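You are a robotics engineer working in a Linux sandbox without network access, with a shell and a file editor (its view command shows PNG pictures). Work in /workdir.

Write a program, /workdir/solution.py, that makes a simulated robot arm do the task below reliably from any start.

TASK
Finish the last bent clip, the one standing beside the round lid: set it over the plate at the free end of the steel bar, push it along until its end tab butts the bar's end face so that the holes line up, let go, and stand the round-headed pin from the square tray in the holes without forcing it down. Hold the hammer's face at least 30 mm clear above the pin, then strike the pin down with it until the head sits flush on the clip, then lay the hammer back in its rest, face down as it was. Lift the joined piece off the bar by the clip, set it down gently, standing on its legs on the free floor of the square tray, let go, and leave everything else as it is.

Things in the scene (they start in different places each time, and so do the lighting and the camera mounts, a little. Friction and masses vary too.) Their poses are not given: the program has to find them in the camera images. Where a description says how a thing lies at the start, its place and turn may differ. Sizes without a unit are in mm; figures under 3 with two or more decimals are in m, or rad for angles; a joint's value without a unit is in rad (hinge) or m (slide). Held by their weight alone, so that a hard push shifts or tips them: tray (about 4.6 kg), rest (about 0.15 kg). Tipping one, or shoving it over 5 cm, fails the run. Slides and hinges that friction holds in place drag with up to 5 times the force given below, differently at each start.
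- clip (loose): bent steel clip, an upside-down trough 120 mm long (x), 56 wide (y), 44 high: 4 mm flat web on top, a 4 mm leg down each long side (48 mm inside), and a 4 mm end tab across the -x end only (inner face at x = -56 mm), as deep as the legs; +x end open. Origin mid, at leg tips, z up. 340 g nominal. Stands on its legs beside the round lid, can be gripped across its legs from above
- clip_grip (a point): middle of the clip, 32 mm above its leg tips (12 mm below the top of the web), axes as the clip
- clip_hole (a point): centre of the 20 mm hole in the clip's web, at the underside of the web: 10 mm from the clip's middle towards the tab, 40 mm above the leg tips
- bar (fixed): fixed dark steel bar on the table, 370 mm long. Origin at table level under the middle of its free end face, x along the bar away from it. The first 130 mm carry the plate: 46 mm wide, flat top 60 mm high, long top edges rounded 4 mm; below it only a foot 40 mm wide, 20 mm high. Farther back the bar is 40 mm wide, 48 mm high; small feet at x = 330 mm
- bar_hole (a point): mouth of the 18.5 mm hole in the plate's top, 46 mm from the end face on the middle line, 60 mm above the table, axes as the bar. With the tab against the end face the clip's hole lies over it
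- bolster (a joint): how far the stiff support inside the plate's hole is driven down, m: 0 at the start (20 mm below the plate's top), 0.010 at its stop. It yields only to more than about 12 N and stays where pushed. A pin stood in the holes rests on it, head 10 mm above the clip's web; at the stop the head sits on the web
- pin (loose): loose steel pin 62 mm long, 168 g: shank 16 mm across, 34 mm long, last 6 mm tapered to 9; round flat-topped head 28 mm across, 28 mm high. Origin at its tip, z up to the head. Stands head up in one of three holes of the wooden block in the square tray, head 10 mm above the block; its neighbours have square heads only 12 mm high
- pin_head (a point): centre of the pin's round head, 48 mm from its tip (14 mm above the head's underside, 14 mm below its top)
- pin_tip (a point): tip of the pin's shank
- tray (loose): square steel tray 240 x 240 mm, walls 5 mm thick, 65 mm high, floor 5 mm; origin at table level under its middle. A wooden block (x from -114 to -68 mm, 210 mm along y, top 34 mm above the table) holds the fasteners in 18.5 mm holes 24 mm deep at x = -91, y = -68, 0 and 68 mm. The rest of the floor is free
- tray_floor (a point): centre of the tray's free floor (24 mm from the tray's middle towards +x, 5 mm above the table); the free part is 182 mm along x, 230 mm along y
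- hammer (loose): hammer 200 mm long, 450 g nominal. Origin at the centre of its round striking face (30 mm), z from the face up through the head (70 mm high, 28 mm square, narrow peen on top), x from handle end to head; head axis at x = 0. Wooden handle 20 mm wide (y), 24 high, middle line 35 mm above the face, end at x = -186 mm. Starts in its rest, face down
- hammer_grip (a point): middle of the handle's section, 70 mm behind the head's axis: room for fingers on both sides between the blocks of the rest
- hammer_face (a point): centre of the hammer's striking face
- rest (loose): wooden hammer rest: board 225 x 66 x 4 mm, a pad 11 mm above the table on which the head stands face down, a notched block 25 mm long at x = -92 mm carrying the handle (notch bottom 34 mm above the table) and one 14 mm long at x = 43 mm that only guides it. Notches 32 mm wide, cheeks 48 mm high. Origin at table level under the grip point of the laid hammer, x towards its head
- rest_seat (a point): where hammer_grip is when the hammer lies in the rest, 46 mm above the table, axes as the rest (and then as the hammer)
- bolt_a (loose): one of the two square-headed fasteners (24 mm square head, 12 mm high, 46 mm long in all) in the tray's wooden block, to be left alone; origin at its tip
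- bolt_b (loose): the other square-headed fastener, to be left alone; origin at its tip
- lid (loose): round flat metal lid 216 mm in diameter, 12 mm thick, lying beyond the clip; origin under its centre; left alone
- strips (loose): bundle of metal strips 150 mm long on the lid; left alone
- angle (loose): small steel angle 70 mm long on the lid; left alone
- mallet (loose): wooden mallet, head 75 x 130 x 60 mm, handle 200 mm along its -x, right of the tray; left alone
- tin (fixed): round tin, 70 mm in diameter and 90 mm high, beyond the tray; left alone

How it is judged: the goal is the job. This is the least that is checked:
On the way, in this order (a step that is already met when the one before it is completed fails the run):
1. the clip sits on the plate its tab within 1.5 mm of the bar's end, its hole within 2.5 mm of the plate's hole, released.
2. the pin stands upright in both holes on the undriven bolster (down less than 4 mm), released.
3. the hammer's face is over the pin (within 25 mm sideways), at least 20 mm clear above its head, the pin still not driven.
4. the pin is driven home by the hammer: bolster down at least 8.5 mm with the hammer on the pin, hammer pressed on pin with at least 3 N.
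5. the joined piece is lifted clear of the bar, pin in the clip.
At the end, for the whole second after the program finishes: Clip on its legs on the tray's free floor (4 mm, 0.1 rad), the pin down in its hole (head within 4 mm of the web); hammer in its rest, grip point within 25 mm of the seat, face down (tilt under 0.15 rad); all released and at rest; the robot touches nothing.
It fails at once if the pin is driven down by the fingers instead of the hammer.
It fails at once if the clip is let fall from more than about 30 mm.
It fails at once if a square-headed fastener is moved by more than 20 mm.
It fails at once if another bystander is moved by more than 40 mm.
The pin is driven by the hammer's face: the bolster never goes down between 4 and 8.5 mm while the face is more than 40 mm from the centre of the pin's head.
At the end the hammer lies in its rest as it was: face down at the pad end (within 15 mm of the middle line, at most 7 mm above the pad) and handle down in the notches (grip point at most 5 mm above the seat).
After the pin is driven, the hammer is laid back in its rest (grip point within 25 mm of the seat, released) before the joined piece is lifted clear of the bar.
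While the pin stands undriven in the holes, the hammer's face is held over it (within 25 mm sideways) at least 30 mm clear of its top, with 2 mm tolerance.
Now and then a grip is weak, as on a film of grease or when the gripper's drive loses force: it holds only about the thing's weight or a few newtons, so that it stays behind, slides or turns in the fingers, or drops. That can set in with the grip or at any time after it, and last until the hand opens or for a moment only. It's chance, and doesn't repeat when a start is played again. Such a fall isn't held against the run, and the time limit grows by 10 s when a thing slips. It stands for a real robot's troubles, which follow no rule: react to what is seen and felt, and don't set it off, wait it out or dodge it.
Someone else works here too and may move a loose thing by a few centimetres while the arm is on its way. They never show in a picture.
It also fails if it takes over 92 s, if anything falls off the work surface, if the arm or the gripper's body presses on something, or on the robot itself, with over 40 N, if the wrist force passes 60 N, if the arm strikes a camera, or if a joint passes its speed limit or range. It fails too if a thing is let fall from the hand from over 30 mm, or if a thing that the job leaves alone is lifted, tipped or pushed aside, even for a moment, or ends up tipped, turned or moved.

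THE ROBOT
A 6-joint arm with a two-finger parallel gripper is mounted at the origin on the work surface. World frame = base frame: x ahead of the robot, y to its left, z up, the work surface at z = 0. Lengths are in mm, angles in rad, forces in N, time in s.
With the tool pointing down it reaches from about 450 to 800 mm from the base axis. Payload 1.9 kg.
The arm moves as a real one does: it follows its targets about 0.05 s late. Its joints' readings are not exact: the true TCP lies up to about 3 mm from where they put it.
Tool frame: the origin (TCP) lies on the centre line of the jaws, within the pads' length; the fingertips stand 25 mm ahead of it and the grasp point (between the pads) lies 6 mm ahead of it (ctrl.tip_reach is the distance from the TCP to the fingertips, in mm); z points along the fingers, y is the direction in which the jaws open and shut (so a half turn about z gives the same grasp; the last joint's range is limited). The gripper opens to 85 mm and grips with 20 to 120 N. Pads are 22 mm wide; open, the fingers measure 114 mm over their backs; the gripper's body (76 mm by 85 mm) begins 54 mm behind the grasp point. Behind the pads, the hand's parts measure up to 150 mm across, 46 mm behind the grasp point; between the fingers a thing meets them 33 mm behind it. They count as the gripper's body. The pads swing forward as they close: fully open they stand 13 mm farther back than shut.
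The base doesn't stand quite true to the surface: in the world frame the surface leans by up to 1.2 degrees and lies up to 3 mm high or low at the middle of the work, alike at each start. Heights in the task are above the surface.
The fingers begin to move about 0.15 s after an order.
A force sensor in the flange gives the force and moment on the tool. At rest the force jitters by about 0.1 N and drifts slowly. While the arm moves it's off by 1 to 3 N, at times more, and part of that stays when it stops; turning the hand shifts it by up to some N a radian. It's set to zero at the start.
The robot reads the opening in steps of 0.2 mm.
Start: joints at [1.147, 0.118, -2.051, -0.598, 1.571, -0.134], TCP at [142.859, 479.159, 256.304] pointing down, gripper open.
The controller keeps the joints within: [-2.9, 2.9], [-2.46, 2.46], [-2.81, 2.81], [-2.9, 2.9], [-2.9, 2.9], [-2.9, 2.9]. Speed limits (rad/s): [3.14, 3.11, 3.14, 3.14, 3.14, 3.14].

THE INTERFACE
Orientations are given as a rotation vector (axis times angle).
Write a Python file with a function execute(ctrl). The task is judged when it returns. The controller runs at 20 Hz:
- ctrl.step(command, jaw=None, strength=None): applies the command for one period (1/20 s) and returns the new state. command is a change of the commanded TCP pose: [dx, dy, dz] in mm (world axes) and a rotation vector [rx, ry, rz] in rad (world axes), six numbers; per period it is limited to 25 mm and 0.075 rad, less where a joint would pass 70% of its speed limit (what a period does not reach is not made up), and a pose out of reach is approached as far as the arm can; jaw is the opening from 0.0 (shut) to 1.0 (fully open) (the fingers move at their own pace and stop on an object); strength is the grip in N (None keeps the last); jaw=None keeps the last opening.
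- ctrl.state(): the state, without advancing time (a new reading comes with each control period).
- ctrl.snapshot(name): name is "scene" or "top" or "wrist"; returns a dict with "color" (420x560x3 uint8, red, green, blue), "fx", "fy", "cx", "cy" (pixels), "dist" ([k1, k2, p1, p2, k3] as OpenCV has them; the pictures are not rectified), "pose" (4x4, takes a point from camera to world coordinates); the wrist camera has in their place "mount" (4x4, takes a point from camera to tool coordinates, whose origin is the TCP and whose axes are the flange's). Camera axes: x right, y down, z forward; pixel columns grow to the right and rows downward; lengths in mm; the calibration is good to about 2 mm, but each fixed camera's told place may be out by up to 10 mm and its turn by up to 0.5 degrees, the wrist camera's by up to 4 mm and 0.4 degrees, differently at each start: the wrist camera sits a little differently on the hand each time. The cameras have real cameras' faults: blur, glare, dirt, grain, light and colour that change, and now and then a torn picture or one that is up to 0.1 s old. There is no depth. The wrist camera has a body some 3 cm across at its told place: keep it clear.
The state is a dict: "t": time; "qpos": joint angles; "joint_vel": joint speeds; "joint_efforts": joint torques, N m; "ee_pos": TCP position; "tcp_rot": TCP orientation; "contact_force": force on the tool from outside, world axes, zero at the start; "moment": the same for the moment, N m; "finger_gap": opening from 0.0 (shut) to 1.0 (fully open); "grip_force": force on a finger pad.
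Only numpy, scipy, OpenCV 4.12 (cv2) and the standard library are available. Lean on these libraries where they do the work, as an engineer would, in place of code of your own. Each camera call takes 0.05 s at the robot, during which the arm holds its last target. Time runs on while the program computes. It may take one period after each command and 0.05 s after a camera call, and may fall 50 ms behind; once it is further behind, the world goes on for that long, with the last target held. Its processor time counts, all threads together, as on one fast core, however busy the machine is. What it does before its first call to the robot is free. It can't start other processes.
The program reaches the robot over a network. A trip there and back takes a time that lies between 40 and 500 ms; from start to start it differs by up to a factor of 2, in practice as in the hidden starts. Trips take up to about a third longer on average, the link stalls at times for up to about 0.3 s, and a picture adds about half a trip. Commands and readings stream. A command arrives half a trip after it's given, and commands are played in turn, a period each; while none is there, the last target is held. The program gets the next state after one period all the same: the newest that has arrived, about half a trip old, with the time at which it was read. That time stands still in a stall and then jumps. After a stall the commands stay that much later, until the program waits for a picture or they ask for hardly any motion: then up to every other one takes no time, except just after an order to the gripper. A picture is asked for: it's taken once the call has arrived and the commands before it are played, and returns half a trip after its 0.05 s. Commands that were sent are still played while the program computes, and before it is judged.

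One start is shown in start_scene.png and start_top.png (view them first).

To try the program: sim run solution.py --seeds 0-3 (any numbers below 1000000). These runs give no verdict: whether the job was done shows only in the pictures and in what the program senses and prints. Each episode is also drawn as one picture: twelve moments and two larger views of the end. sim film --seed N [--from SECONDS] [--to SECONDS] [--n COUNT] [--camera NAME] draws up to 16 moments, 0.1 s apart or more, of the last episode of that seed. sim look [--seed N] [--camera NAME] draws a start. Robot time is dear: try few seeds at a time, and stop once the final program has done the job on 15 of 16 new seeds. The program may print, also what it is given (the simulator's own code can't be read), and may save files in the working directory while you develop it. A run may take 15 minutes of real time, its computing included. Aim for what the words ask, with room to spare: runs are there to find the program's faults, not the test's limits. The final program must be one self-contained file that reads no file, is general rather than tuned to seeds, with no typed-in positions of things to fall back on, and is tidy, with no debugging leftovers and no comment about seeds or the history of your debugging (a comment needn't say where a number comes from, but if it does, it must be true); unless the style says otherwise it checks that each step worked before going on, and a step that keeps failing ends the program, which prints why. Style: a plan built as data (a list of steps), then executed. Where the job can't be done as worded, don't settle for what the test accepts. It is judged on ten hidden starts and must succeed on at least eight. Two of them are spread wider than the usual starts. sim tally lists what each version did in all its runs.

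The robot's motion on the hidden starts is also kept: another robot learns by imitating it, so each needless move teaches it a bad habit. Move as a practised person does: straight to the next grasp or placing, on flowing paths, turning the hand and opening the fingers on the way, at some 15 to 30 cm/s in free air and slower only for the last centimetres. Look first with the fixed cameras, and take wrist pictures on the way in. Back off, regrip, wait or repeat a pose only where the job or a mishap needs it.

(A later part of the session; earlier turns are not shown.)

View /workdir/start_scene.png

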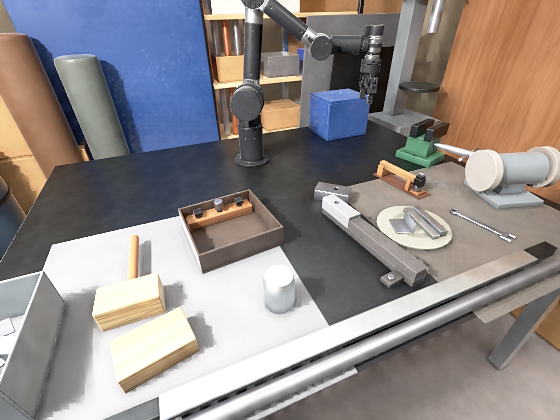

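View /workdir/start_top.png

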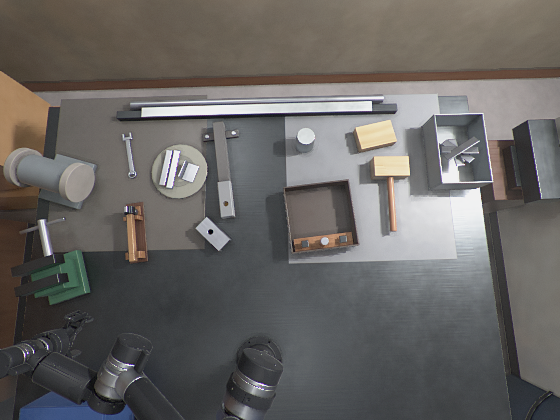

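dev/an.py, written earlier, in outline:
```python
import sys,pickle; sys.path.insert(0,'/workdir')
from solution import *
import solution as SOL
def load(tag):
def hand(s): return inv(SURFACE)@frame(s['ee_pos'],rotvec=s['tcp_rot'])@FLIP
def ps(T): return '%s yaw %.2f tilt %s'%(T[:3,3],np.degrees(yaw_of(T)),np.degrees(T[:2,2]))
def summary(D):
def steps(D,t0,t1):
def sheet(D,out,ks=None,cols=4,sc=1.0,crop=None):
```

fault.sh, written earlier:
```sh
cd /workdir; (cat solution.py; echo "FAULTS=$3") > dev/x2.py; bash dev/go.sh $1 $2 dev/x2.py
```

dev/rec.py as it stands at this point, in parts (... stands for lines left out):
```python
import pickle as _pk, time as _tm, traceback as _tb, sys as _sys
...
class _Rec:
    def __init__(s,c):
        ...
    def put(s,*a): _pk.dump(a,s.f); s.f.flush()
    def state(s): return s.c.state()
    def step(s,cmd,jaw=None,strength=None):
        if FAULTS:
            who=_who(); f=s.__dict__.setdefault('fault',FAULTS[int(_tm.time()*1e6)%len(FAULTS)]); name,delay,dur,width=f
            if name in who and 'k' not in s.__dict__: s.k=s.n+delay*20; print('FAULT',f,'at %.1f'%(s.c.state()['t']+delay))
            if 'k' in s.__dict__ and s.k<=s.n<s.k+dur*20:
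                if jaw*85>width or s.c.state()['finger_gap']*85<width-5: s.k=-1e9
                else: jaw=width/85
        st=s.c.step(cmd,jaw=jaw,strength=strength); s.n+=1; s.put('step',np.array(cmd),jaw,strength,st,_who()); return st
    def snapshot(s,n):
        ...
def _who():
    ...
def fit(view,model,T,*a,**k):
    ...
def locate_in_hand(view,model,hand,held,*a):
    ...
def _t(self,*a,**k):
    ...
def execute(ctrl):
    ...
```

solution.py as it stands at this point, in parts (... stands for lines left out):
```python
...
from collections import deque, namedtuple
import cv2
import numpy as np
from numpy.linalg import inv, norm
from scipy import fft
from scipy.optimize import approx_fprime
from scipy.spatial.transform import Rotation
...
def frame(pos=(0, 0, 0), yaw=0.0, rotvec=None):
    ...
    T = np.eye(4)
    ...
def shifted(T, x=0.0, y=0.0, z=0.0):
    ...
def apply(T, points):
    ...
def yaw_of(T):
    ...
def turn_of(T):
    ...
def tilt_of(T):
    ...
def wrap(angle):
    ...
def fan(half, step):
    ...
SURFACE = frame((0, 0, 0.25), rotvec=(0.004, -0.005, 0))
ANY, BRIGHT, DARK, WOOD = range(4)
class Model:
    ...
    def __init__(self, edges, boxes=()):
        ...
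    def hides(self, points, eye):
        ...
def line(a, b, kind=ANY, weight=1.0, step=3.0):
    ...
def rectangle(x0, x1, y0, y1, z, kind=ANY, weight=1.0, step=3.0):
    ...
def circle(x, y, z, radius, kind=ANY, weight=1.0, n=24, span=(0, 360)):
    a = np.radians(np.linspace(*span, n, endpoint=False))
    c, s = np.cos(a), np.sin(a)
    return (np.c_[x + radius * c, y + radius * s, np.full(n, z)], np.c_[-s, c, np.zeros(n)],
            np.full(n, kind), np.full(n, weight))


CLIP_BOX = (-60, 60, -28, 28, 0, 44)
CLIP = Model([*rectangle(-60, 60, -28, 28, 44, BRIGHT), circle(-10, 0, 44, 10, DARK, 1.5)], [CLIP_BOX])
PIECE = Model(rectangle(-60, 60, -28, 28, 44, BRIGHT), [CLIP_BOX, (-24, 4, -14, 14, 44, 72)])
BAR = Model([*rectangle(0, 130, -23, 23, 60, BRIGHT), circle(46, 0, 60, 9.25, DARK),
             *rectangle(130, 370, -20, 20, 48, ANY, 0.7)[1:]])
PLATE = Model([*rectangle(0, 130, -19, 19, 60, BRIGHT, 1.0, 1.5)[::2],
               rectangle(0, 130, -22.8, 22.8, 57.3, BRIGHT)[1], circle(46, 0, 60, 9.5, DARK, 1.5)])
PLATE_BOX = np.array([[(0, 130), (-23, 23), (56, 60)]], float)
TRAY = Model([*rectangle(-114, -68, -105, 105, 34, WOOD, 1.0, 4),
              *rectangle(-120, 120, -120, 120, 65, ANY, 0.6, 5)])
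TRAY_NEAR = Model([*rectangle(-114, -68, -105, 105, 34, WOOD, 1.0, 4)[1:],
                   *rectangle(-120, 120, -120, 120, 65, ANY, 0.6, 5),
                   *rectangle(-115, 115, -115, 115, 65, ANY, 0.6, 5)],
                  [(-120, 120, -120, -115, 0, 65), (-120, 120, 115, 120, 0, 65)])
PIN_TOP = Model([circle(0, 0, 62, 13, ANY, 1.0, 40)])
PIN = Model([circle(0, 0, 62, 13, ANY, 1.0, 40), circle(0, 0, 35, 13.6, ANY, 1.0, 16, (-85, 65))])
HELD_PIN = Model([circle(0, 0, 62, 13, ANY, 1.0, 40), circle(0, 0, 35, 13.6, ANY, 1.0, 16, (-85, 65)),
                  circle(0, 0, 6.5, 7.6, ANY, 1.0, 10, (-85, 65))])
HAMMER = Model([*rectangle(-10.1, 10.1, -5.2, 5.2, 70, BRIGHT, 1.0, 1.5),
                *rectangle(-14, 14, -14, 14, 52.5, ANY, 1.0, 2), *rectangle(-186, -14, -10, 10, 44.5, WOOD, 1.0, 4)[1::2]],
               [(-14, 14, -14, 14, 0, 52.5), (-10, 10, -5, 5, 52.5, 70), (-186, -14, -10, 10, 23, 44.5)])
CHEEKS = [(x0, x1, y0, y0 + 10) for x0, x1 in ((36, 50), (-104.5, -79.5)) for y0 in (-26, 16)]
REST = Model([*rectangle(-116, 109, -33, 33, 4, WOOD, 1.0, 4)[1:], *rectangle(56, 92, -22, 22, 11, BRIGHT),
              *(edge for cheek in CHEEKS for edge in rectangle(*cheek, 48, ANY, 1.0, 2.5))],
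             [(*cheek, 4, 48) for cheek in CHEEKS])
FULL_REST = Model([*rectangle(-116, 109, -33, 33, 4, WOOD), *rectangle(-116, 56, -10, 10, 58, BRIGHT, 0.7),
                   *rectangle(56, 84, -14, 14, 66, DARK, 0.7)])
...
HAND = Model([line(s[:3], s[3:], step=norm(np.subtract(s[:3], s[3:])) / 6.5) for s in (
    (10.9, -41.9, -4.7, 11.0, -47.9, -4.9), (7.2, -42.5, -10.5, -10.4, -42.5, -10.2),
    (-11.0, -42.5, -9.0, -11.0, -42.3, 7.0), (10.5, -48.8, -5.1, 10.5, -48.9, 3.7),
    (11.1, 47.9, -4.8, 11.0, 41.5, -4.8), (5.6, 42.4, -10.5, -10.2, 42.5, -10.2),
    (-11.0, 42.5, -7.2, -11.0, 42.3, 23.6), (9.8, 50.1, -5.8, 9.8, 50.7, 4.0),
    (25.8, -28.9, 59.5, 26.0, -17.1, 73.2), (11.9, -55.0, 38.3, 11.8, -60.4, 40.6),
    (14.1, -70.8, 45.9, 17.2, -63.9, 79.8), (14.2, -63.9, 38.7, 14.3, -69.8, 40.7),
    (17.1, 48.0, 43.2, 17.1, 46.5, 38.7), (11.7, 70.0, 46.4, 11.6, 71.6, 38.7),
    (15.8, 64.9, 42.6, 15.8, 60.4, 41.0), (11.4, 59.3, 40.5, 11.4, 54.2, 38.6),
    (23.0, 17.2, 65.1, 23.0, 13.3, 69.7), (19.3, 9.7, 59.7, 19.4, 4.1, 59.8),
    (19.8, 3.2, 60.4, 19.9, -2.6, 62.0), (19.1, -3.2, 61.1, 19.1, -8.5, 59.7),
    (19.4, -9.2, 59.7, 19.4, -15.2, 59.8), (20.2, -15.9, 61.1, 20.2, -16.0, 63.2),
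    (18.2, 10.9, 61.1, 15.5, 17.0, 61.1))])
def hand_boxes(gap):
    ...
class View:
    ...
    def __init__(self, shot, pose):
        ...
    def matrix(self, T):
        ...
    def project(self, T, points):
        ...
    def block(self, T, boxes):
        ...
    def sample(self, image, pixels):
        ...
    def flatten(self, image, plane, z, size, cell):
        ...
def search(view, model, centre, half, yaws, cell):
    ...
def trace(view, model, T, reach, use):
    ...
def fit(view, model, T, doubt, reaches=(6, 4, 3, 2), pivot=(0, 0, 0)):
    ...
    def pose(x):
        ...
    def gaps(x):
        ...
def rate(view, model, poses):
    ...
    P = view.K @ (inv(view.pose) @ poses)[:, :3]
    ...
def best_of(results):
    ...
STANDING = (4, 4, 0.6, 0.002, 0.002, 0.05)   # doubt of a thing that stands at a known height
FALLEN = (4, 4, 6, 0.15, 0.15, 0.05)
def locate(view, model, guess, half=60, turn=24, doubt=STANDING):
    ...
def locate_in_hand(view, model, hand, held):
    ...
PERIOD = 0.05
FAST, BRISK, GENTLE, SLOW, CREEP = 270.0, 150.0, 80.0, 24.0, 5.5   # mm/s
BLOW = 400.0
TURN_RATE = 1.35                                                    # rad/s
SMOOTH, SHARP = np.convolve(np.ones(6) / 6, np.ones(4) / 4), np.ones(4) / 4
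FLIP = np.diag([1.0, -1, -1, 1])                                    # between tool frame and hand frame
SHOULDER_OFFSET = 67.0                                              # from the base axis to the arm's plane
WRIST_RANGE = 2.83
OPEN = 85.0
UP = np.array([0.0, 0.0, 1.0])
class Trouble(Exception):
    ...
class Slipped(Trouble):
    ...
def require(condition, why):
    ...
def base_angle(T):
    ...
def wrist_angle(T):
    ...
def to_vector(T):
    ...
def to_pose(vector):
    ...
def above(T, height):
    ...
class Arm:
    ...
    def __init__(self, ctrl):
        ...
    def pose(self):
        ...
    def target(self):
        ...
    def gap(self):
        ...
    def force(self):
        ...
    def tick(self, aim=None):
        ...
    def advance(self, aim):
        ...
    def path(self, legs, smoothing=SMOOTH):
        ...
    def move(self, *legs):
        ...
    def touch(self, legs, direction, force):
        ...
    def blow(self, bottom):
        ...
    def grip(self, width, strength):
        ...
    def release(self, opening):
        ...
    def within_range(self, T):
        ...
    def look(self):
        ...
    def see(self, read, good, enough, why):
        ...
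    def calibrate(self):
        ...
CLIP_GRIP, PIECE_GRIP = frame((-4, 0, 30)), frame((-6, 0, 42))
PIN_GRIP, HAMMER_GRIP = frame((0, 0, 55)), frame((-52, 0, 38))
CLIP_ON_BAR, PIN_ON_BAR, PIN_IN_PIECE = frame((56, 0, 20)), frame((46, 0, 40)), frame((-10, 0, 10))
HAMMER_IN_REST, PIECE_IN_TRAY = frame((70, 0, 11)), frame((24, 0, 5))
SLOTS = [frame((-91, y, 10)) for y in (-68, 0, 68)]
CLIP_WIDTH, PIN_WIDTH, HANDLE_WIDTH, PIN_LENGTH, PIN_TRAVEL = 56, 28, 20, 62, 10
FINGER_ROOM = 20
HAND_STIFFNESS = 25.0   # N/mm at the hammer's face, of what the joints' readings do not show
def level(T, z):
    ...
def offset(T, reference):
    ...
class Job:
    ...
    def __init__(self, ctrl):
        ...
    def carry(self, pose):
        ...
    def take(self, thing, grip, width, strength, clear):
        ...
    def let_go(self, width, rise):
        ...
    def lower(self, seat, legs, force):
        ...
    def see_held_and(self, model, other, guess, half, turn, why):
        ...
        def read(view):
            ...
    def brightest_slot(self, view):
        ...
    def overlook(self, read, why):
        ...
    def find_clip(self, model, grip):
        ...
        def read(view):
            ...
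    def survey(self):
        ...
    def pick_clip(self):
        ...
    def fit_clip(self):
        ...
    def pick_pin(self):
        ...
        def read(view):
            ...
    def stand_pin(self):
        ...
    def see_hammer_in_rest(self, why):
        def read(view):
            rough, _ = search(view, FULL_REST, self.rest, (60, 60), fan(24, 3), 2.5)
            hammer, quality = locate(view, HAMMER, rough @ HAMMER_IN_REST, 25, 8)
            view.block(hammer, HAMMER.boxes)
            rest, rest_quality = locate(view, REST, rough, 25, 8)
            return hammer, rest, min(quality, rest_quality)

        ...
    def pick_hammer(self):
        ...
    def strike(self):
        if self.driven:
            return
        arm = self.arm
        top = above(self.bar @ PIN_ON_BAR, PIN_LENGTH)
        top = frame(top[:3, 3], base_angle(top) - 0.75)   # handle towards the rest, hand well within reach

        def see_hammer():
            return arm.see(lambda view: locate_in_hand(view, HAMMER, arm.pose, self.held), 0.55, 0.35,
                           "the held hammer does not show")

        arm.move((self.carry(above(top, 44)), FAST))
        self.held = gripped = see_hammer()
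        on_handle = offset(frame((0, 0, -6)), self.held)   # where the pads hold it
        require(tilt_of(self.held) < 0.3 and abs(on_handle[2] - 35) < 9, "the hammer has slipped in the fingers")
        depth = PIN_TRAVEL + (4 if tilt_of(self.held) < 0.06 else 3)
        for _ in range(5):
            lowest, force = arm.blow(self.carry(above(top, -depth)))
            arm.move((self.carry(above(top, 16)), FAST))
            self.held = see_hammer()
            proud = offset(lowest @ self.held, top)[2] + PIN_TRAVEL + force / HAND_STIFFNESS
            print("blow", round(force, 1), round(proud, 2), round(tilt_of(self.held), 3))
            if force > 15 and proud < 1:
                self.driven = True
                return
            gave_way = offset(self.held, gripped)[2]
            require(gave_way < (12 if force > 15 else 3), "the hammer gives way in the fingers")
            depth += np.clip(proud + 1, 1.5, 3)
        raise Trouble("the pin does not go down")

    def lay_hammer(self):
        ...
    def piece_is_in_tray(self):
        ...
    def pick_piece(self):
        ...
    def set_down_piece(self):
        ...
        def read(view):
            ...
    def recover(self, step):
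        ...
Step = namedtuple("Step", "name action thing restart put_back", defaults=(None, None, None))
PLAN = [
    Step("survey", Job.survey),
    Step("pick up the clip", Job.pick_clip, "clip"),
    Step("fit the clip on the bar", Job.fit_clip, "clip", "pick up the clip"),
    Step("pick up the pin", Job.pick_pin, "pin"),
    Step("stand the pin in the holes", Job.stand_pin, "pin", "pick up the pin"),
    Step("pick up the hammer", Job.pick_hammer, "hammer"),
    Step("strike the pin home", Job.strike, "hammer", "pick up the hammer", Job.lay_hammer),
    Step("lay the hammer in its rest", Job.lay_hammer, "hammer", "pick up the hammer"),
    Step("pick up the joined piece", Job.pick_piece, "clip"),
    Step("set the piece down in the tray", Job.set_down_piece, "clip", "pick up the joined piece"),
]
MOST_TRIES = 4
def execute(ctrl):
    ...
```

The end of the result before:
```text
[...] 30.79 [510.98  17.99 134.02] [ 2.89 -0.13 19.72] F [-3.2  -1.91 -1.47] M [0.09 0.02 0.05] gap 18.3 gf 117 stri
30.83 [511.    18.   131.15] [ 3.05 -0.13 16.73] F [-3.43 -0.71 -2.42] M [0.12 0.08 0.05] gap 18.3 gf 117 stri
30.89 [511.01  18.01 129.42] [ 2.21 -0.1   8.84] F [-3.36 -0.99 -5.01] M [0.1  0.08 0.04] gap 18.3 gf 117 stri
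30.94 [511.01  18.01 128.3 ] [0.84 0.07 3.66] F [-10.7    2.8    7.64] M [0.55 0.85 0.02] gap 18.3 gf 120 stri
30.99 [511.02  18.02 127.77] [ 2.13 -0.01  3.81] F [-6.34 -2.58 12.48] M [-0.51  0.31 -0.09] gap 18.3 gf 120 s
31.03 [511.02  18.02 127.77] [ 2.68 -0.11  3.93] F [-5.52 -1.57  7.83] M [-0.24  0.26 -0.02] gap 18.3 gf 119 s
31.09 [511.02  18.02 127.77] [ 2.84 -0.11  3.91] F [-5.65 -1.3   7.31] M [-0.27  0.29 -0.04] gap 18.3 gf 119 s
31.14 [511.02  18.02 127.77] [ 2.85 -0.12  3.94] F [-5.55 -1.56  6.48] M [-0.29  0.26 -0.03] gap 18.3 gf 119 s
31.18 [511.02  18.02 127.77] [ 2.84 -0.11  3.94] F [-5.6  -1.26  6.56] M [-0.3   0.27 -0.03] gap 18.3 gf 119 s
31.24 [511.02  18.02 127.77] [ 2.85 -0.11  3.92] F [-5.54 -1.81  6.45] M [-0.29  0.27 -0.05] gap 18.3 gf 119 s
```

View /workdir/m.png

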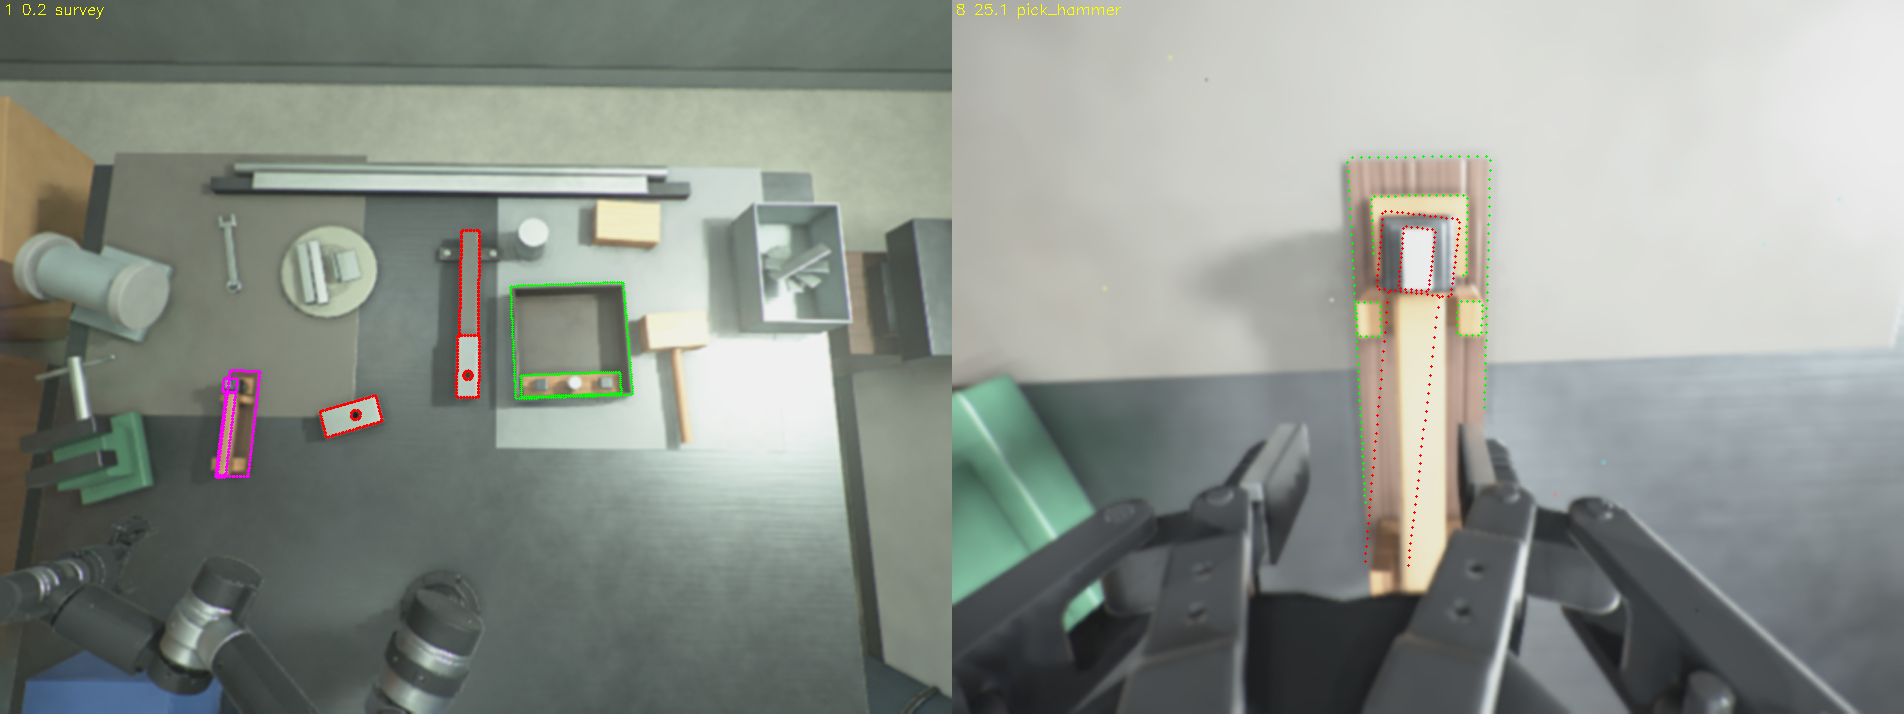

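```bash
cd /workdir && python3 - <<'EOF'
s=open('solution.py').read()
def rep(a,b):
    global s
    assert s.count(a)==1,(s.count(a),a)
    s=s.replace(a,b)
rep('''                *rectangle(-14, 14, -14, 14, 52.5, ANY, 1.0, 2), *rectangle(-186, -14, -10, 10, 44.5, WOOD, 1.0, 4)[1::2]],''','''                *rectangle(-14, 14, -14, 14, 52.5, ANY, 1.0, 2),
                *rectangle(-186, -14, -10, 10, 44.5, ANY, 1.0, 4)[1::2]],''')
rep('''            rough, _ = search(view, FULL_REST, self.rest, (60, 60), fan(24, 3), 2.5)
            hammer, quality = locate(view, HAMMER, rough @ HAMMER_IN_REST, 25, 8)
            view.block(hammer, HAMMER.boxes)
            rest, rest_quality = locate(view, REST, rough, 25, 8)
''','''            rest, _ = locate(view, REST, self.rest)
            hammer, quality = locate(view, HAMMER, rest @ HAMMER_IN_REST, 20, 4)
            view.block(hammer, HAMMER.boxes)
            rest, rest_quality = fit(view, REST, rest, STANDING)
''')
rep("        depth = PIN_TRAVEL + (4 if tilt_of(self.held) < 0.06 else 3)\n","        depth = PIN_TRAVEL + np.interp(norm(arm.aim[:2]), (430, 550), (4, 6.5))   # the arm is softer farther out\n")
rep("            if force > 15 and proud < 1:\n","            if force > 7 and proud < (0.8 if force > 20 else 0):\n")
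open('solution.py','w').write(s)
EOF
cat > dev/t9.py <<'EOF'
import sys,glob; sys.path.insert(0,'dev')
from an import *
for t in sorted(glob.glob('data/[abcf]_*.pkl')):
    t=t[5:-4]; D=load(t); seen=0; g=None
    R=[f for f in D['fit'] if f[0]=='FULL_REST'][0][4]
    for r in D['all']:
        if r[0]=='fit' and r[1]=='HAMMER':
            n,p,s,_,_=D['snap'][r[2]]; h=hand(s); v=View(p,r[3]); v.block(h,hand_boxes(s['finger_gap']*85))
            if r[9]=='inhand':
                if g is None: g=inv(h)@r[4]
                H,q=locate_in_hand(v,HAMMER,h,g); print('      ',r[8][:6],'q%.2f (%.2f) p%5.1f face %s o %s'%(q,r[6],np.degrees(H[0,2]),H[[0,2],3].round(1),inv(H)[[0,2],3].round(1)))
            elif 'in_rest' in r[8] and seen<2:
                seen+=1
                rest,q0=locate(v,REST,R); H,q=locate(v,HAMMER,rest@HAMMER_IN_REST,20,4); v.block(H,HAMMER.boxes); rest,q2=fit(v,REST,rest,STANDING)
                print(t,'q %.2f %.2f %.2f (old %.2f)'%(q0,q,q2,r[6]),ps(inv(rest@HAMMER_IN_REST)@H)[:32],'vs old',ps(inv(r[5])@H)[:32])
EOF
python3 dev/t9.py
```

```text
b_10 q 0.78 0.86 0.86 (old 0.78) [-0.05 -0.53  0.25] yaw 0.66 til vs old [-0.03 -0.01 -0.22] yaw 0.74 til
       strike q0.82 (0.76) p  1.6 face [ 50.4 -40. ] o [-51.5  38.5]
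       strike q0.80 (0.79) p  2.0 face [ 50.  -40.3] o [-51.4  38.5]
       lay_ha q0.86 (0.91) p  1.1 face [ 51.1 -39.5] o [-51.8  38.5]
b_10 q 0.80 0.84 0.88 (old 0.76) [-0.45  0.2   0.31] yaw 0.84 til vs old [ 0.11 -0.07  0.12] yaw 1.44 til
       strike q0.80 (0.77) p  1.2 face [ 50.8 -39.6] o [-51.6  38.5]
       strike q0.82 (0.78) p  1.6 face [ 50.4 -39.9] o [-51.5  38.5]
       lay_ha q0.89 (0.88) p  1.0 face [ 51.2 -39.4] o [-51.8  38.5]
b_11 q 0.85 0.82 0.94 (old 0.86) [ 0.3  -0.18  0.16] yaw 0.48 til vs old [-0.03  0.03 -0.09] yaw 0.26 til
       strike q0.85 (0.90) p  0.6 face [ 51.7 -39.1] o [-52.1  38.6]
       strike q0.85 (0.91) p  0.8 face [ 51.5 -39.3] o [-52.1  38.6]
       lay_ha q0.86 (0.94) p -0.0 face [ 52.3 -38.6] o [-52.3  38.6]
b_11 q 0.88 0.83 0.97 (old 0.88) [-0.34 -0.    0.45] yaw 0.64 til vs old [ 0.1  -0.1   0.19] yaw 0.40 til
b_4 q 0.81 0.90 0.87 (old 0.76) [ 0.23 -0.85  0.39] yaw 0.63 til vs old [-0.05 -0.11 -0.06] yaw 1.40 til
       strike q0.73 (0.81) p  1.6 face [ 51. -40.] o [-52.1  38.6]
       strike q0.71 (0.79) p  1.6 face [ 51.  -40.1] o [-52.1  38.6]
       lay_ha q0.74 (0.85) p  0.5 face [ 52.2 -39. ] o [-52.5  38.6]
b_4 q 0.80 0.91 0.88 (old 0.77) [-1.44 -0.25  0.29] yaw 1.02 til vs old [ 0.05 -0.13  0.13] yaw 0.64 til
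b_5 q 0.80 0.88 0.88 (old 0.93) [ 0.3  -0.56  0.35] yaw 0.62 til vs old [-0.03 -0.1  -0.05] yaw 0.50 til
b_5 q 0.81 0.81 0.88 (old 0.86) [-0.86 -0.09  0.17] yaw 0.39 til vs old [ 0.   -0.16  0.02] yaw 0.14 til
b_6 q 0.88 0.79 0.90 (old 0.85) [-2.4  -0.36  0.06] yaw 0.71 til vs old [-2.03 -0.09  0.11] yaw 0.67 til
b_6 q 0.78 0.91 0.85 (old 0.87) [-0.77  0.8  -0.05] yaw 0.71 til vs old [ 0.   -0.07 -0.15] yaw 0.36 til
b_9 q 0.80 0.88 0.92 (old 0.91) [ 0.4  -0.39  0.18] yaw 0.33 til vs old [-0.03  0.06 -0.08] yaw 0.08 til
       strike q0.85 (0.85) p  0.9 face [ 51.3 -39.4] o [-51.9  38.6]
       strike q0.89 (0.90) p  1.1 face [ 51.1 -39.6] o [-51.8  38.6]
       lay_ha q0.74 (0.77) p  0.7 face [ 51.5 -39.3] o [-52.   38.6]
b_9 q 0.81 0.89 0.90 (old 0.91) [0.58 0.02 0.19] yaw 0.32 tilt [ vs old [-0.04 -0.   -0.04] yaw 0.07 til
c_100 q 0.88 0.75 0.88 (old 0.88) [-0.11 -0.47  0.14] yaw 1.06 til vs old [-0.05 -0.03  0.15] yaw 0.92 til
       strike q0.85 (0.85) p  0.3 face [ 51.6 -38.9] o [-51.8  38.6]
       strike q0.82 (0.82) p  0.3 face [ 51.6 -38.9] o [-51.8  38.6]
       lay_ha q0.90 (0.89) p  0.9 face [ 51.1 -39.4] o [-51.7  38.6]
c_100 q 0.81 0.81 0.90 (old 0.91) [ 1.12 -0.14  0.31] yaw 0.54 til vs old [ 0.06 -0.14  0.2 ] yaw 0.45 til
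c_101 q 0.83 0.90 0.88 (old 0.96) [ 0.17 -0.51  0.12] yaw 0.61 til vs old [ 0.01 -0.04  0.  ] yaw 0.40 til
       strike q0.85 (0.89) p  0.7 face [ 51.5 -39.2] o [-51.9  38.6]
       strike q0.84 (0.88) p  0.6 face [ 51.5 -39.2] o [-52.   38.6]
       strike q0.79 (0.89) p  0.7 face [ 51.5 -39.3] o [-52.   38.6]
       lay_ha q0.89 (0.93) p  2.3 face [ 48.7 -40.7] o [-50.3  38.7]
c_101 q 0.80 0.88 0.90 (old 0.94) [ 2.51 -0.24  0.26] yaw 0.33 til vs old [ 0.02 -0.2  -0.06] yaw 0.21 til
c_102 q 0.77 0.83 0.86 (old 0.86) [ 0.29 -0.17  0.18] yaw 0.23 til vs old [-0.05 -0.01 -0.18] yaw 0.18 til
       strike q0.63 (0.64) p  5.6 face [ 48.  -43.6] o [-52.1  38.7]
       lay_ha q0.74 (0.85) p  5.1 face [ 48.5 -43.2] o [-52.2  38.7]
c_102 q 0.78 0.91 0.89 (old 0.89) [-1.16 -1.7   0.34] yaw 0.42 til vs old [-0.01 -0.16  0.22] yaw 0.44 til
       strike q0.59 (0.66) p  0.9 face [ 51.3 -39.5] o [-51.9  38.7]
       strike q0.63 (0.69) p  1.0 face [ 51.2 -39.5] o [-51.8  38.7]
       lay_ha q0.87 (0.82) p  2.7 face [ 47.9 -41.2] o [-49.8  38.9]
c_103 q 0.88 0.79 0.92 (old 0.88) [ 0.09 -0.37  0.01] yaw 0.31 til vs old [ 0.01  0.08 -0.34] yaw 0.35 til
c_103 q 0.78 0.91 0.87 (old 0.86) [-0.01 -0.66  0.08] yaw 0.66 til vs old [-0.01 -0.02 -0.08] yaw 0.32 til
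       strike q0.78 (0.76) p  0.8 face [ 51.3 -39.4] o [-51.8  38.7]
       strike q0.78 (0.78) p  1.3 face [ 50.8 -39.8] o [-51.7  38.7]
       lay_ha q0.80 (0.90) p  1.5 face [ 50.7 -40. ] o [-51.8  38.7]
f_104 q 0.81 0.90 0.87 (old 0.91) [-0.35 -0.51 -0.02] yaw 0.53 til vs old [-0.03 -0.18  0.47] yaw 0.32 til
       strike q0.80 (0.80) p  0.4 face [ 51.5 -39. ] o [-51.8  38.6]
       strike q0.78 (0.80) p  0.5 face [ 51.4 -39.1] o [-51.8  38.6]
       strike q0.79 (0.80) p  0.5 face [ 51.5 -39. ] o [-51.8  38.6]
       lay_ha q0.87 (0.84) p  0.5 face [ 51.6 -39. ] o [-51.9  38.6]
f_104 q 0.81 0.83 0.88 (old 0.88) [0.83 0.42 0.17] yaw 0.74 tilt [ vs old [ 0.01 -0.05 -0.22] yaw 0.29 til
f_105 q 0.86 0.77 0.91 (old 0.39) [ 0.17 -0.53  0.12] yaw 0.12 til vs old [ 0.03 -0.31  0.  ] yaw 7.03 til
f_105 q 0.86 0.82 0.91 (old 0.37) [ 0.14 -0.59  0.14] yaw 0.14 til vs old [ 0.01 -0.21  0.01] yaw 7.15 til
```

```bash
cd /workdir && python3 - <<'EOF'
s=open('dev/rec.py').read()
a=s.index("        if FAULTS:"); b=s.index("        st=s.c.step")
s=s[:a]+'''        if FAULTS:
            who=_who(); K=s.__dict__.setdefault('k',{})
            for i,(name,delay,dur,width) in enumerate(FAULTS):
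                if name in who and i not in K: K[i]=s.n+delay*20; print('FAULT',FAULTS[i],'at %.1f'%(s.c.state()['t']+delay))
                if i in K and K[i]<=s.n<K[i]+dur*20: jaw=width/85
'''+s[b:]
open('dev/rec.py','w').write(s)
EOF
bash dev/fault.sh 105 f "[('fit_clip/move',1.1,0.3,60),('set_down_piece/move',1.3,0.3,60)]";  python3 dev/an.py f_105 | cut -c1-170 | grep -v -e hammer -e strike
```

View /workdir/m.png

```text
seed 105: stopped at 63.60 s: the force at the wrist passed 60 N (63.6 s, 1.08 s of it while the program computed)
  peaks (forces smoothed over 0.04 s; joint_speed as a share of its limit): {'wrist_N': 65.09, 'joint_speed': 0.52}; upsets: ['clip was moved 29 mm at 1.7 s']
    FAULT ('fit_clip/move', 1.1, 0.3, 60) at 5.5
    6.2 s, fit the clip on the bar: it slipped out of the fingers
    blow 17.7 -2.02 0.028
    FAULT ('set_down_piece/move', 1.3, 0.3, 60) at 47.4
    48.2 s, set the piece down in the tray: it slipped out of the fingers
    51.5 s, pick up the joined piece: the clip is not where it was
    56.9 s, pick up the joined piece: the fingers met something on the way down
    58.4 s, pick up the joined piece: the clip is not where it was
1 run

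  2.8 #2 pick_clip/find_clip/see      CLIP      q0.76 [415.15 213.6    1.33] yaw 107.97 tilt [-0.01  0.01]  d[-0.64 -0.03  1.33]  inhand 
  3.9   touch False pick_clip/take [416.8  208.95  31.4 ] [416.39 209.8   31.33]
  7.3 #3 _clip/find_clip/overlook/see CLIP      q0.63 [496.38 -38.88  20.29] yaw -0.25 tilt [ 1.66 -1.03]  d[1.51 3.33 0.29]  inhand 
  7.3 #3 _clip/find_clip/overlook/see CLIP      q0.89 [500.15 105.04   2.85] yaw 61.57 tilt [ 3.36 -0.29]  d[-1.21  2.29  2.85]  inhand 
  7.3 #3 _clip/find_clip/overlook/see CLIP      q0.89 [500.63 103.59   3.86] yaw 61.85 tilt [3.07 1.81]  d[  0.67   5.22 -16.14]  inhand 
  8.9 #4 pick_clip/find_clip/see      CLIP      q0.86 [503.38 104.97   2.65] yaw 61.31 tilt [-0.22 -1.22]  d[ 1.48 -2.89 -0.02]  inhand 
 10.1   touch False pick_clip/take [501.16 102.13  33.18] [501.34 100.82  32.56]
 12.8 #5 fit_clip/see_held_and/see    CLIP      q0.71 [493.25  26.72  77.7 ] yaw -0.40 tilt [ 0.1  -0.07]  d[-0.18 -0.28 -2.61]  inhand [  3.23  -0.28 -33.64] yaw -0.11 t
 12.8 #5 fit_clip/see_held_and/see    PLATE     q0.82 [434.55 -48.93   0.22] yaw 0.50 tilt [-0.01 -0.  ]  d[-1.77  0.49  0.22]  inhand 
 15.6   touch True fit_clip/lower [480.42 -47.96  53.92] [480.21 -48.24  53.95]
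 16.7   touch True fit_clip [486.9  -47.74  54.25] [486.99 -48.18  54.45]
 17.9 #6 fit_clip/see                 CLIP      q0.97 [490.61 -47.75  20.86] yaw 0.52 tilt [-0.76 -0.09]  d[0.07 0.68 0.63]  inhand 
 19.4 #7 pick_pin/see                 TRAY_NEAR q0.61 [ 563.58 -263.53    2.31] yaw 3.18 tilt [0.03 0.  ]  d[ 1.75 -0.15  2.31]  inhand 
 19.4 #7 pick_pin/see                 PIN_TOP   q0.57 [ 478.48 -333.98   12.36] yaw 3.18 tilt [0.03 0.  ]  d[-0.38 -0.13  0.  ]  inhand 
 19.5 #8 pick_pin/see                 TRAY_NEAR q0.71 [ 559.3  -263.65    2.71] yaw 3.14 tilt [0.03 0.  ]  d[-1.78  0.12  0.4 ]  inhand 
 19.5 #8 pick_pin/see                 PIN_TOP   q0.91 [ 467.78 -271.11   12.79] yaw 3.14 tilt [0.03 0.  ]  d[-0.8   0.07  0.03]  inhand 
 20.7   touch False pick_pin/take [ 467.85 -270.99   68.21] [ 467.81 -271.11   67.79]
 23.6 #9 stand_pin/see                HELD_PIN  q0.84 [479.69 -48.8   87.15] yaw 0.43 tilt [ 0.59 -0.06]  d[-1.02 -0.32 -1.76]  inhand [ -1.31  -0.32 -57.38] yaw 0.00 til
 25.7   touch True stand_pin/lower [481.61 -47.59  98.84] [481.13 -47.88  98.77]
 27.0 #10 stand_pin/see                PIN       q0.92 [480.93 -48.18  39.16] yaw 0.50 tilt [-0.01 -0.  ]  d[ 0.42  0.   -1.01]  inhand 
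 44.5 #16 pick_piece/find_clip/see     PIECE     q1.00 [490.39 -47.71  20.89] yaw 0.55 tilt [-0.78 -0.09]  d[-0.22  0.04  0.04]  inhand 
 45.6   touch False pick_piece/take [484.19 -48.03  63.11] [483.82 -47.84  62.81]
 49.3 #17 piece/find_clip/overlook/see PIECE     q0.00 [448.49 -98.81  20.16] yaw -7.50 tilt [-0.01 -0.  ]  d[0. 0. 0.]  inhand 
 49.3 #17 piece/find_clip/overlook/see PIECE     q0.61 [ 704.64 -200.11    6.43] yaw -87.70 tilt [-0.46  5.63]  d[ 4.15 -1.76  6.43]  inhand 
 49.3 #17 piece/find_clip/overlook/see PIECE     q0.62 [ 698.51 -207.28   18.27] yaw -86.26 tilt [ 5.08 -1.93]  d[-1.58 -3.08 -1.73]  inhand 
 49.5 #18 piece/find_clip/overlook/see PIECE     q0.00 [448.49 -98.81  20.16] yaw -7.50 tilt [-0.01 -0.  ]  d[0. 0. 0.]  inhand 
 49.5 #18 piece/find_clip/overlook/see PIECE     q0.62 [ 704.83 -198.56    5.93] yaw -89.15 tilt [-0.78 14.35]  d[ 2.62 -1.44  5.93]  inhand 
 49.5 #18 piece/find_clip/overlook/see PIECE     q0.62 [ 698.95 -208.49   20.01] yaw -86.50 tilt [ 4.45 -1.03]  d[-0.33 -2.75  0.01]  inhand 
 49.7 #19 piece/find_clip/overlook/see PIECE     q0.00 [448.49 -98.81  20.16] yaw -7.50 tilt [-0.01 -0.  ]  d[0. 0. 0.]  inhand 
 49.7 #19 piece/find_clip/overlook/see PIECE     q0.56 [ 707.34 -197.1     4.75] yaw -85.77 tilt [-3.1 -7.5]  d[1.38 1.2  4.75]  inhand 
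 49.7 #19 piece/find_clip/overlook/see PIECE     q0.64 [ 698.28 -208.32   19.98] yaw -86.30 tilt [ 4.88 -2.2 ]  d[-0.57 -3.4  -0.02]  inhand 
 51.2 #20 pick_piece/find_clip/see     PIECE     q0.47 [ 708.71 -215.24   27.42] yaw -85.21 tilt [ 6.83 -8.69]  d[ 4.74 -3.2   8.56]  inhand 
 51.4 #21 pick_piece/find_clip/see     PIECE     q0.55 [ 709.9  -217.71   28.24] yaw -87.08 tilt [ 3.7 -2.5]  d[4.73 0.25 9.57]  inhand 
 51.5 #22 pick_piece/find_clip/see     PIECE     q0.58 [ 710.46 -213.24   26.16] yaw -88.17 tilt [  2.84 -13.63]  d[0.4  1.27 7.37]  inhand 
 53.4 #23 piece/find_clip/overlook/see PIECE     q0.00 [533.42 -90.56  20.17] yaw -7.50 tilt [-0.01 -0.  ]  d[-0. -0.  0.]  inhand 
 53.4 #23 piece/find_clip/overlook/see PIECE     q0.52 [ 715.96 -189.71   13.03] yaw -89.56 tilt [  0.71 -10.42]  d[ 0.15 -1.15 13.03]  inhand 
 53.4 #23 piece/find_clip/overlook/see PIECE     q0.52 [ 719.99 -197.64   34.65] yaw 92.71 tilt [  5.78 -12.77]  d[-0.74  2.65 14.65]  inhand 
 53.6 #24 piece/find_clip/overlook/see PIECE     q0.00 [443.42 -91.35  20.16] yaw 8.50 tilt [-0.01 -0.  ]  d[0. 0. 0.]  inhand 
 53.6 #24 piece/find_clip/overlook/see PIECE     q0.36 [ 716.82 -189.54    1.28] yaw -90.04 tilt [-1.07  1.69]  d[-0.02 -0.28  1.28]  inhand 
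 53.6 #24 piece/find_clip/overlook/see PIECE     q0.60 [ 721.64 -200.67   38.02] yaw -89.22 tilt [  2.58 -10.03]  d[ 3.78  1.57 18.02]  inhand 
 53.9 #25 piece/find_clip/overlook/see PIECE     q0.00 [533.42 -90.56  20.17] yaw -7.50 tilt [-0.01 -0.  ]  d[-0. -0.  0.]  inhand 
 53.9 #25 piece/find_clip/overlook/see PIECE     q0.49 [ 714.4  -189.91   10.99] yaw -88.87 tilt [ 2.26 -8.49]  d[ 0.36 -2.71 10.99]  inhand 
 53.9 #25 piece/find_clip/overlook/see PIECE     q0.60 [ 721.45 -200.72   37.99] yaw -89.17 tilt [ 2.84 -9.86]  d[ 3.83  1.38 17.99]  inhand 
 55.4 #26 pick_piece/find_clip/see     PIECE     q0.61 [ 713.72 -223.58   29.57] yaw -87.76 tilt [ 2.57 -7.71]  d[-1.07 -0.38 -4.66]  inhand 
 55.6 #27 pick_piece/find_clip/see     PIECE     q0.62 [ 713.72 -223.68   29.17] yaw -87.74 tilt [ 2.57 -7.75]  d[-0.9  -0.37 -5.03]  inhand 
 55.8 #28 pick_piece/find_clip/see     PIECE     q0.61 [ 713.57 -223.72   28.97] yaw -87.60 tilt [ 2.74 -6.81]  d[-0.83 -0.52 -5.22]  inhand 
 56.9   touch True pick_piece/take [ 716.14 -227.36   76.83] [ 715.4  -223.47   76.49]
 58.0 #29 pick_piece/find_clip/see     PIECE     q0.52 [ 712.77 -229.1    28.42] yaw -87.94 tilt [ 2.57 -7.75]  d[ 0.44  1.36 -0.05]  inhand 
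 58.2 #30 pick_piece/find_clip/see     PIECE     q0.54 [ 712.94 -229.06   28.44] yaw -87.97 tilt [ 2.57 -7.75]  d[ 0.4   1.52 -0.03]  inhand 
 58.4 #31 pick_piece/find_clip/see     PIECE     q0.54 [ 712.89 -229.06   28.44] yaw -87.96 tilt [ 2.57 -7.75]  d[ 0.4   1.48 -0.03]  inhand 
 59.8 #32 piece/find_clip/overlook/see PIECE     q0.00 [490.55 -48.43  20.17] yaw 0.50 tilt [-0.01 -0.  ]  d[0. 0. 0.]  inhand 
 59.8 #32 piece/find_clip/overlook/see PIECE     q0.51 [ 716.38 -193.27    8.19] yaw 91.74 tilt [ 3.21 -4.36]  d[-2.22  1.15  8.19]  inhand 
 59.8 #32 piece/find_clip/overlook/see PIECE     q0.58 [ 720.08 -202.57   23.39] yaw 93.04 tilt [4.86 0.15]  d[-1.66  2.81  3.39]  inhand 
 60.2 #33 piece/find_clip/overlook/see PIECE     q0.00 [490.55 -48.43  20.17] yaw 0.50 tilt [-0.01 -0.  ]  d[0. 0. 0.]  inhand 
 60.2 #33 piece/find_clip/overlook/see PIECE     q0.48 [ 718.73 -195.51   14.57] yaw 91.02 tilt [ 2.95 -6.43]  d[-4.55  1.38 14.57]  inhand 
 60.2 #33 piece/find_clip/overlook/see PIECE     q0.58 [ 721.39 -201.46   23.86] yaw 92.11 tilt [ 3.35 -2.67]  d[-0.6   1.46  3.86]  inhand 
 60.4 #34 piece/find_clip/overlook/see PIECE     q0.00 [490.55 -48.43  20.17] yaw 0.50 tilt [-0.01 -0.  ]  d[0. 0. 0.]  inhand 
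 60.4 #34 piece/find_clip/overlook/see PIECE     q0.50 [ 717.5  -192.63    8.07] yaw 91.10 tilt [ 1.49 -6.12]  d[-1.63  2.5   8.07]  inhand 
 60.4 #34 piece/find_clip/overlook/see PIECE     q0.60 [ 720.49 -201.63   22.83] yaw 92.50 tilt [ 4.13 -1.64]  d[-0.74  2.37  2.83]  inhand 
 62.5 #35 pick_piece/find_clip/see     PIECE     q0.70 [ 718.35 -179.11   24.39] yaw 92.51 tilt [ 6.79 -1.2 ]  d[0.13 1.23 0.76]  inhand 
 62.8 #36 pick_piece/find_clip/see     PIECE     q0.71 [ 718.12 -179.52   23.93] yaw 92.63 tilt [ 7.04 -0.55]  d[-0.29  1.45  0.29]  inhand 
 62.9 #37 pick_piece/find_clip/see     PIECE     q0.70 [ 718.05 -179.47   24.09] yaw 92.62 tilt [ 7.28 -0.5 ]  d[-0.23  1.53  0.44]  inhand 
  DIP t=5.8 fit_clip/move/advance/tick 0/58.7 0/59.9 0/60.1 0/60.1 0/60.1 0/60.1 0/55.3 0/46.9 0/44.0 0/44.0 0/44.0 0/44.0
  DIP t=47.8 set_down_piece/move/advance/tick 0/59.2 0/59.9 0/60.1 0/60.1 0/60.1 0/60.1 0/55.3 0/48.1 0/44.2 0/44.0 0/44.0 0/44.0
```

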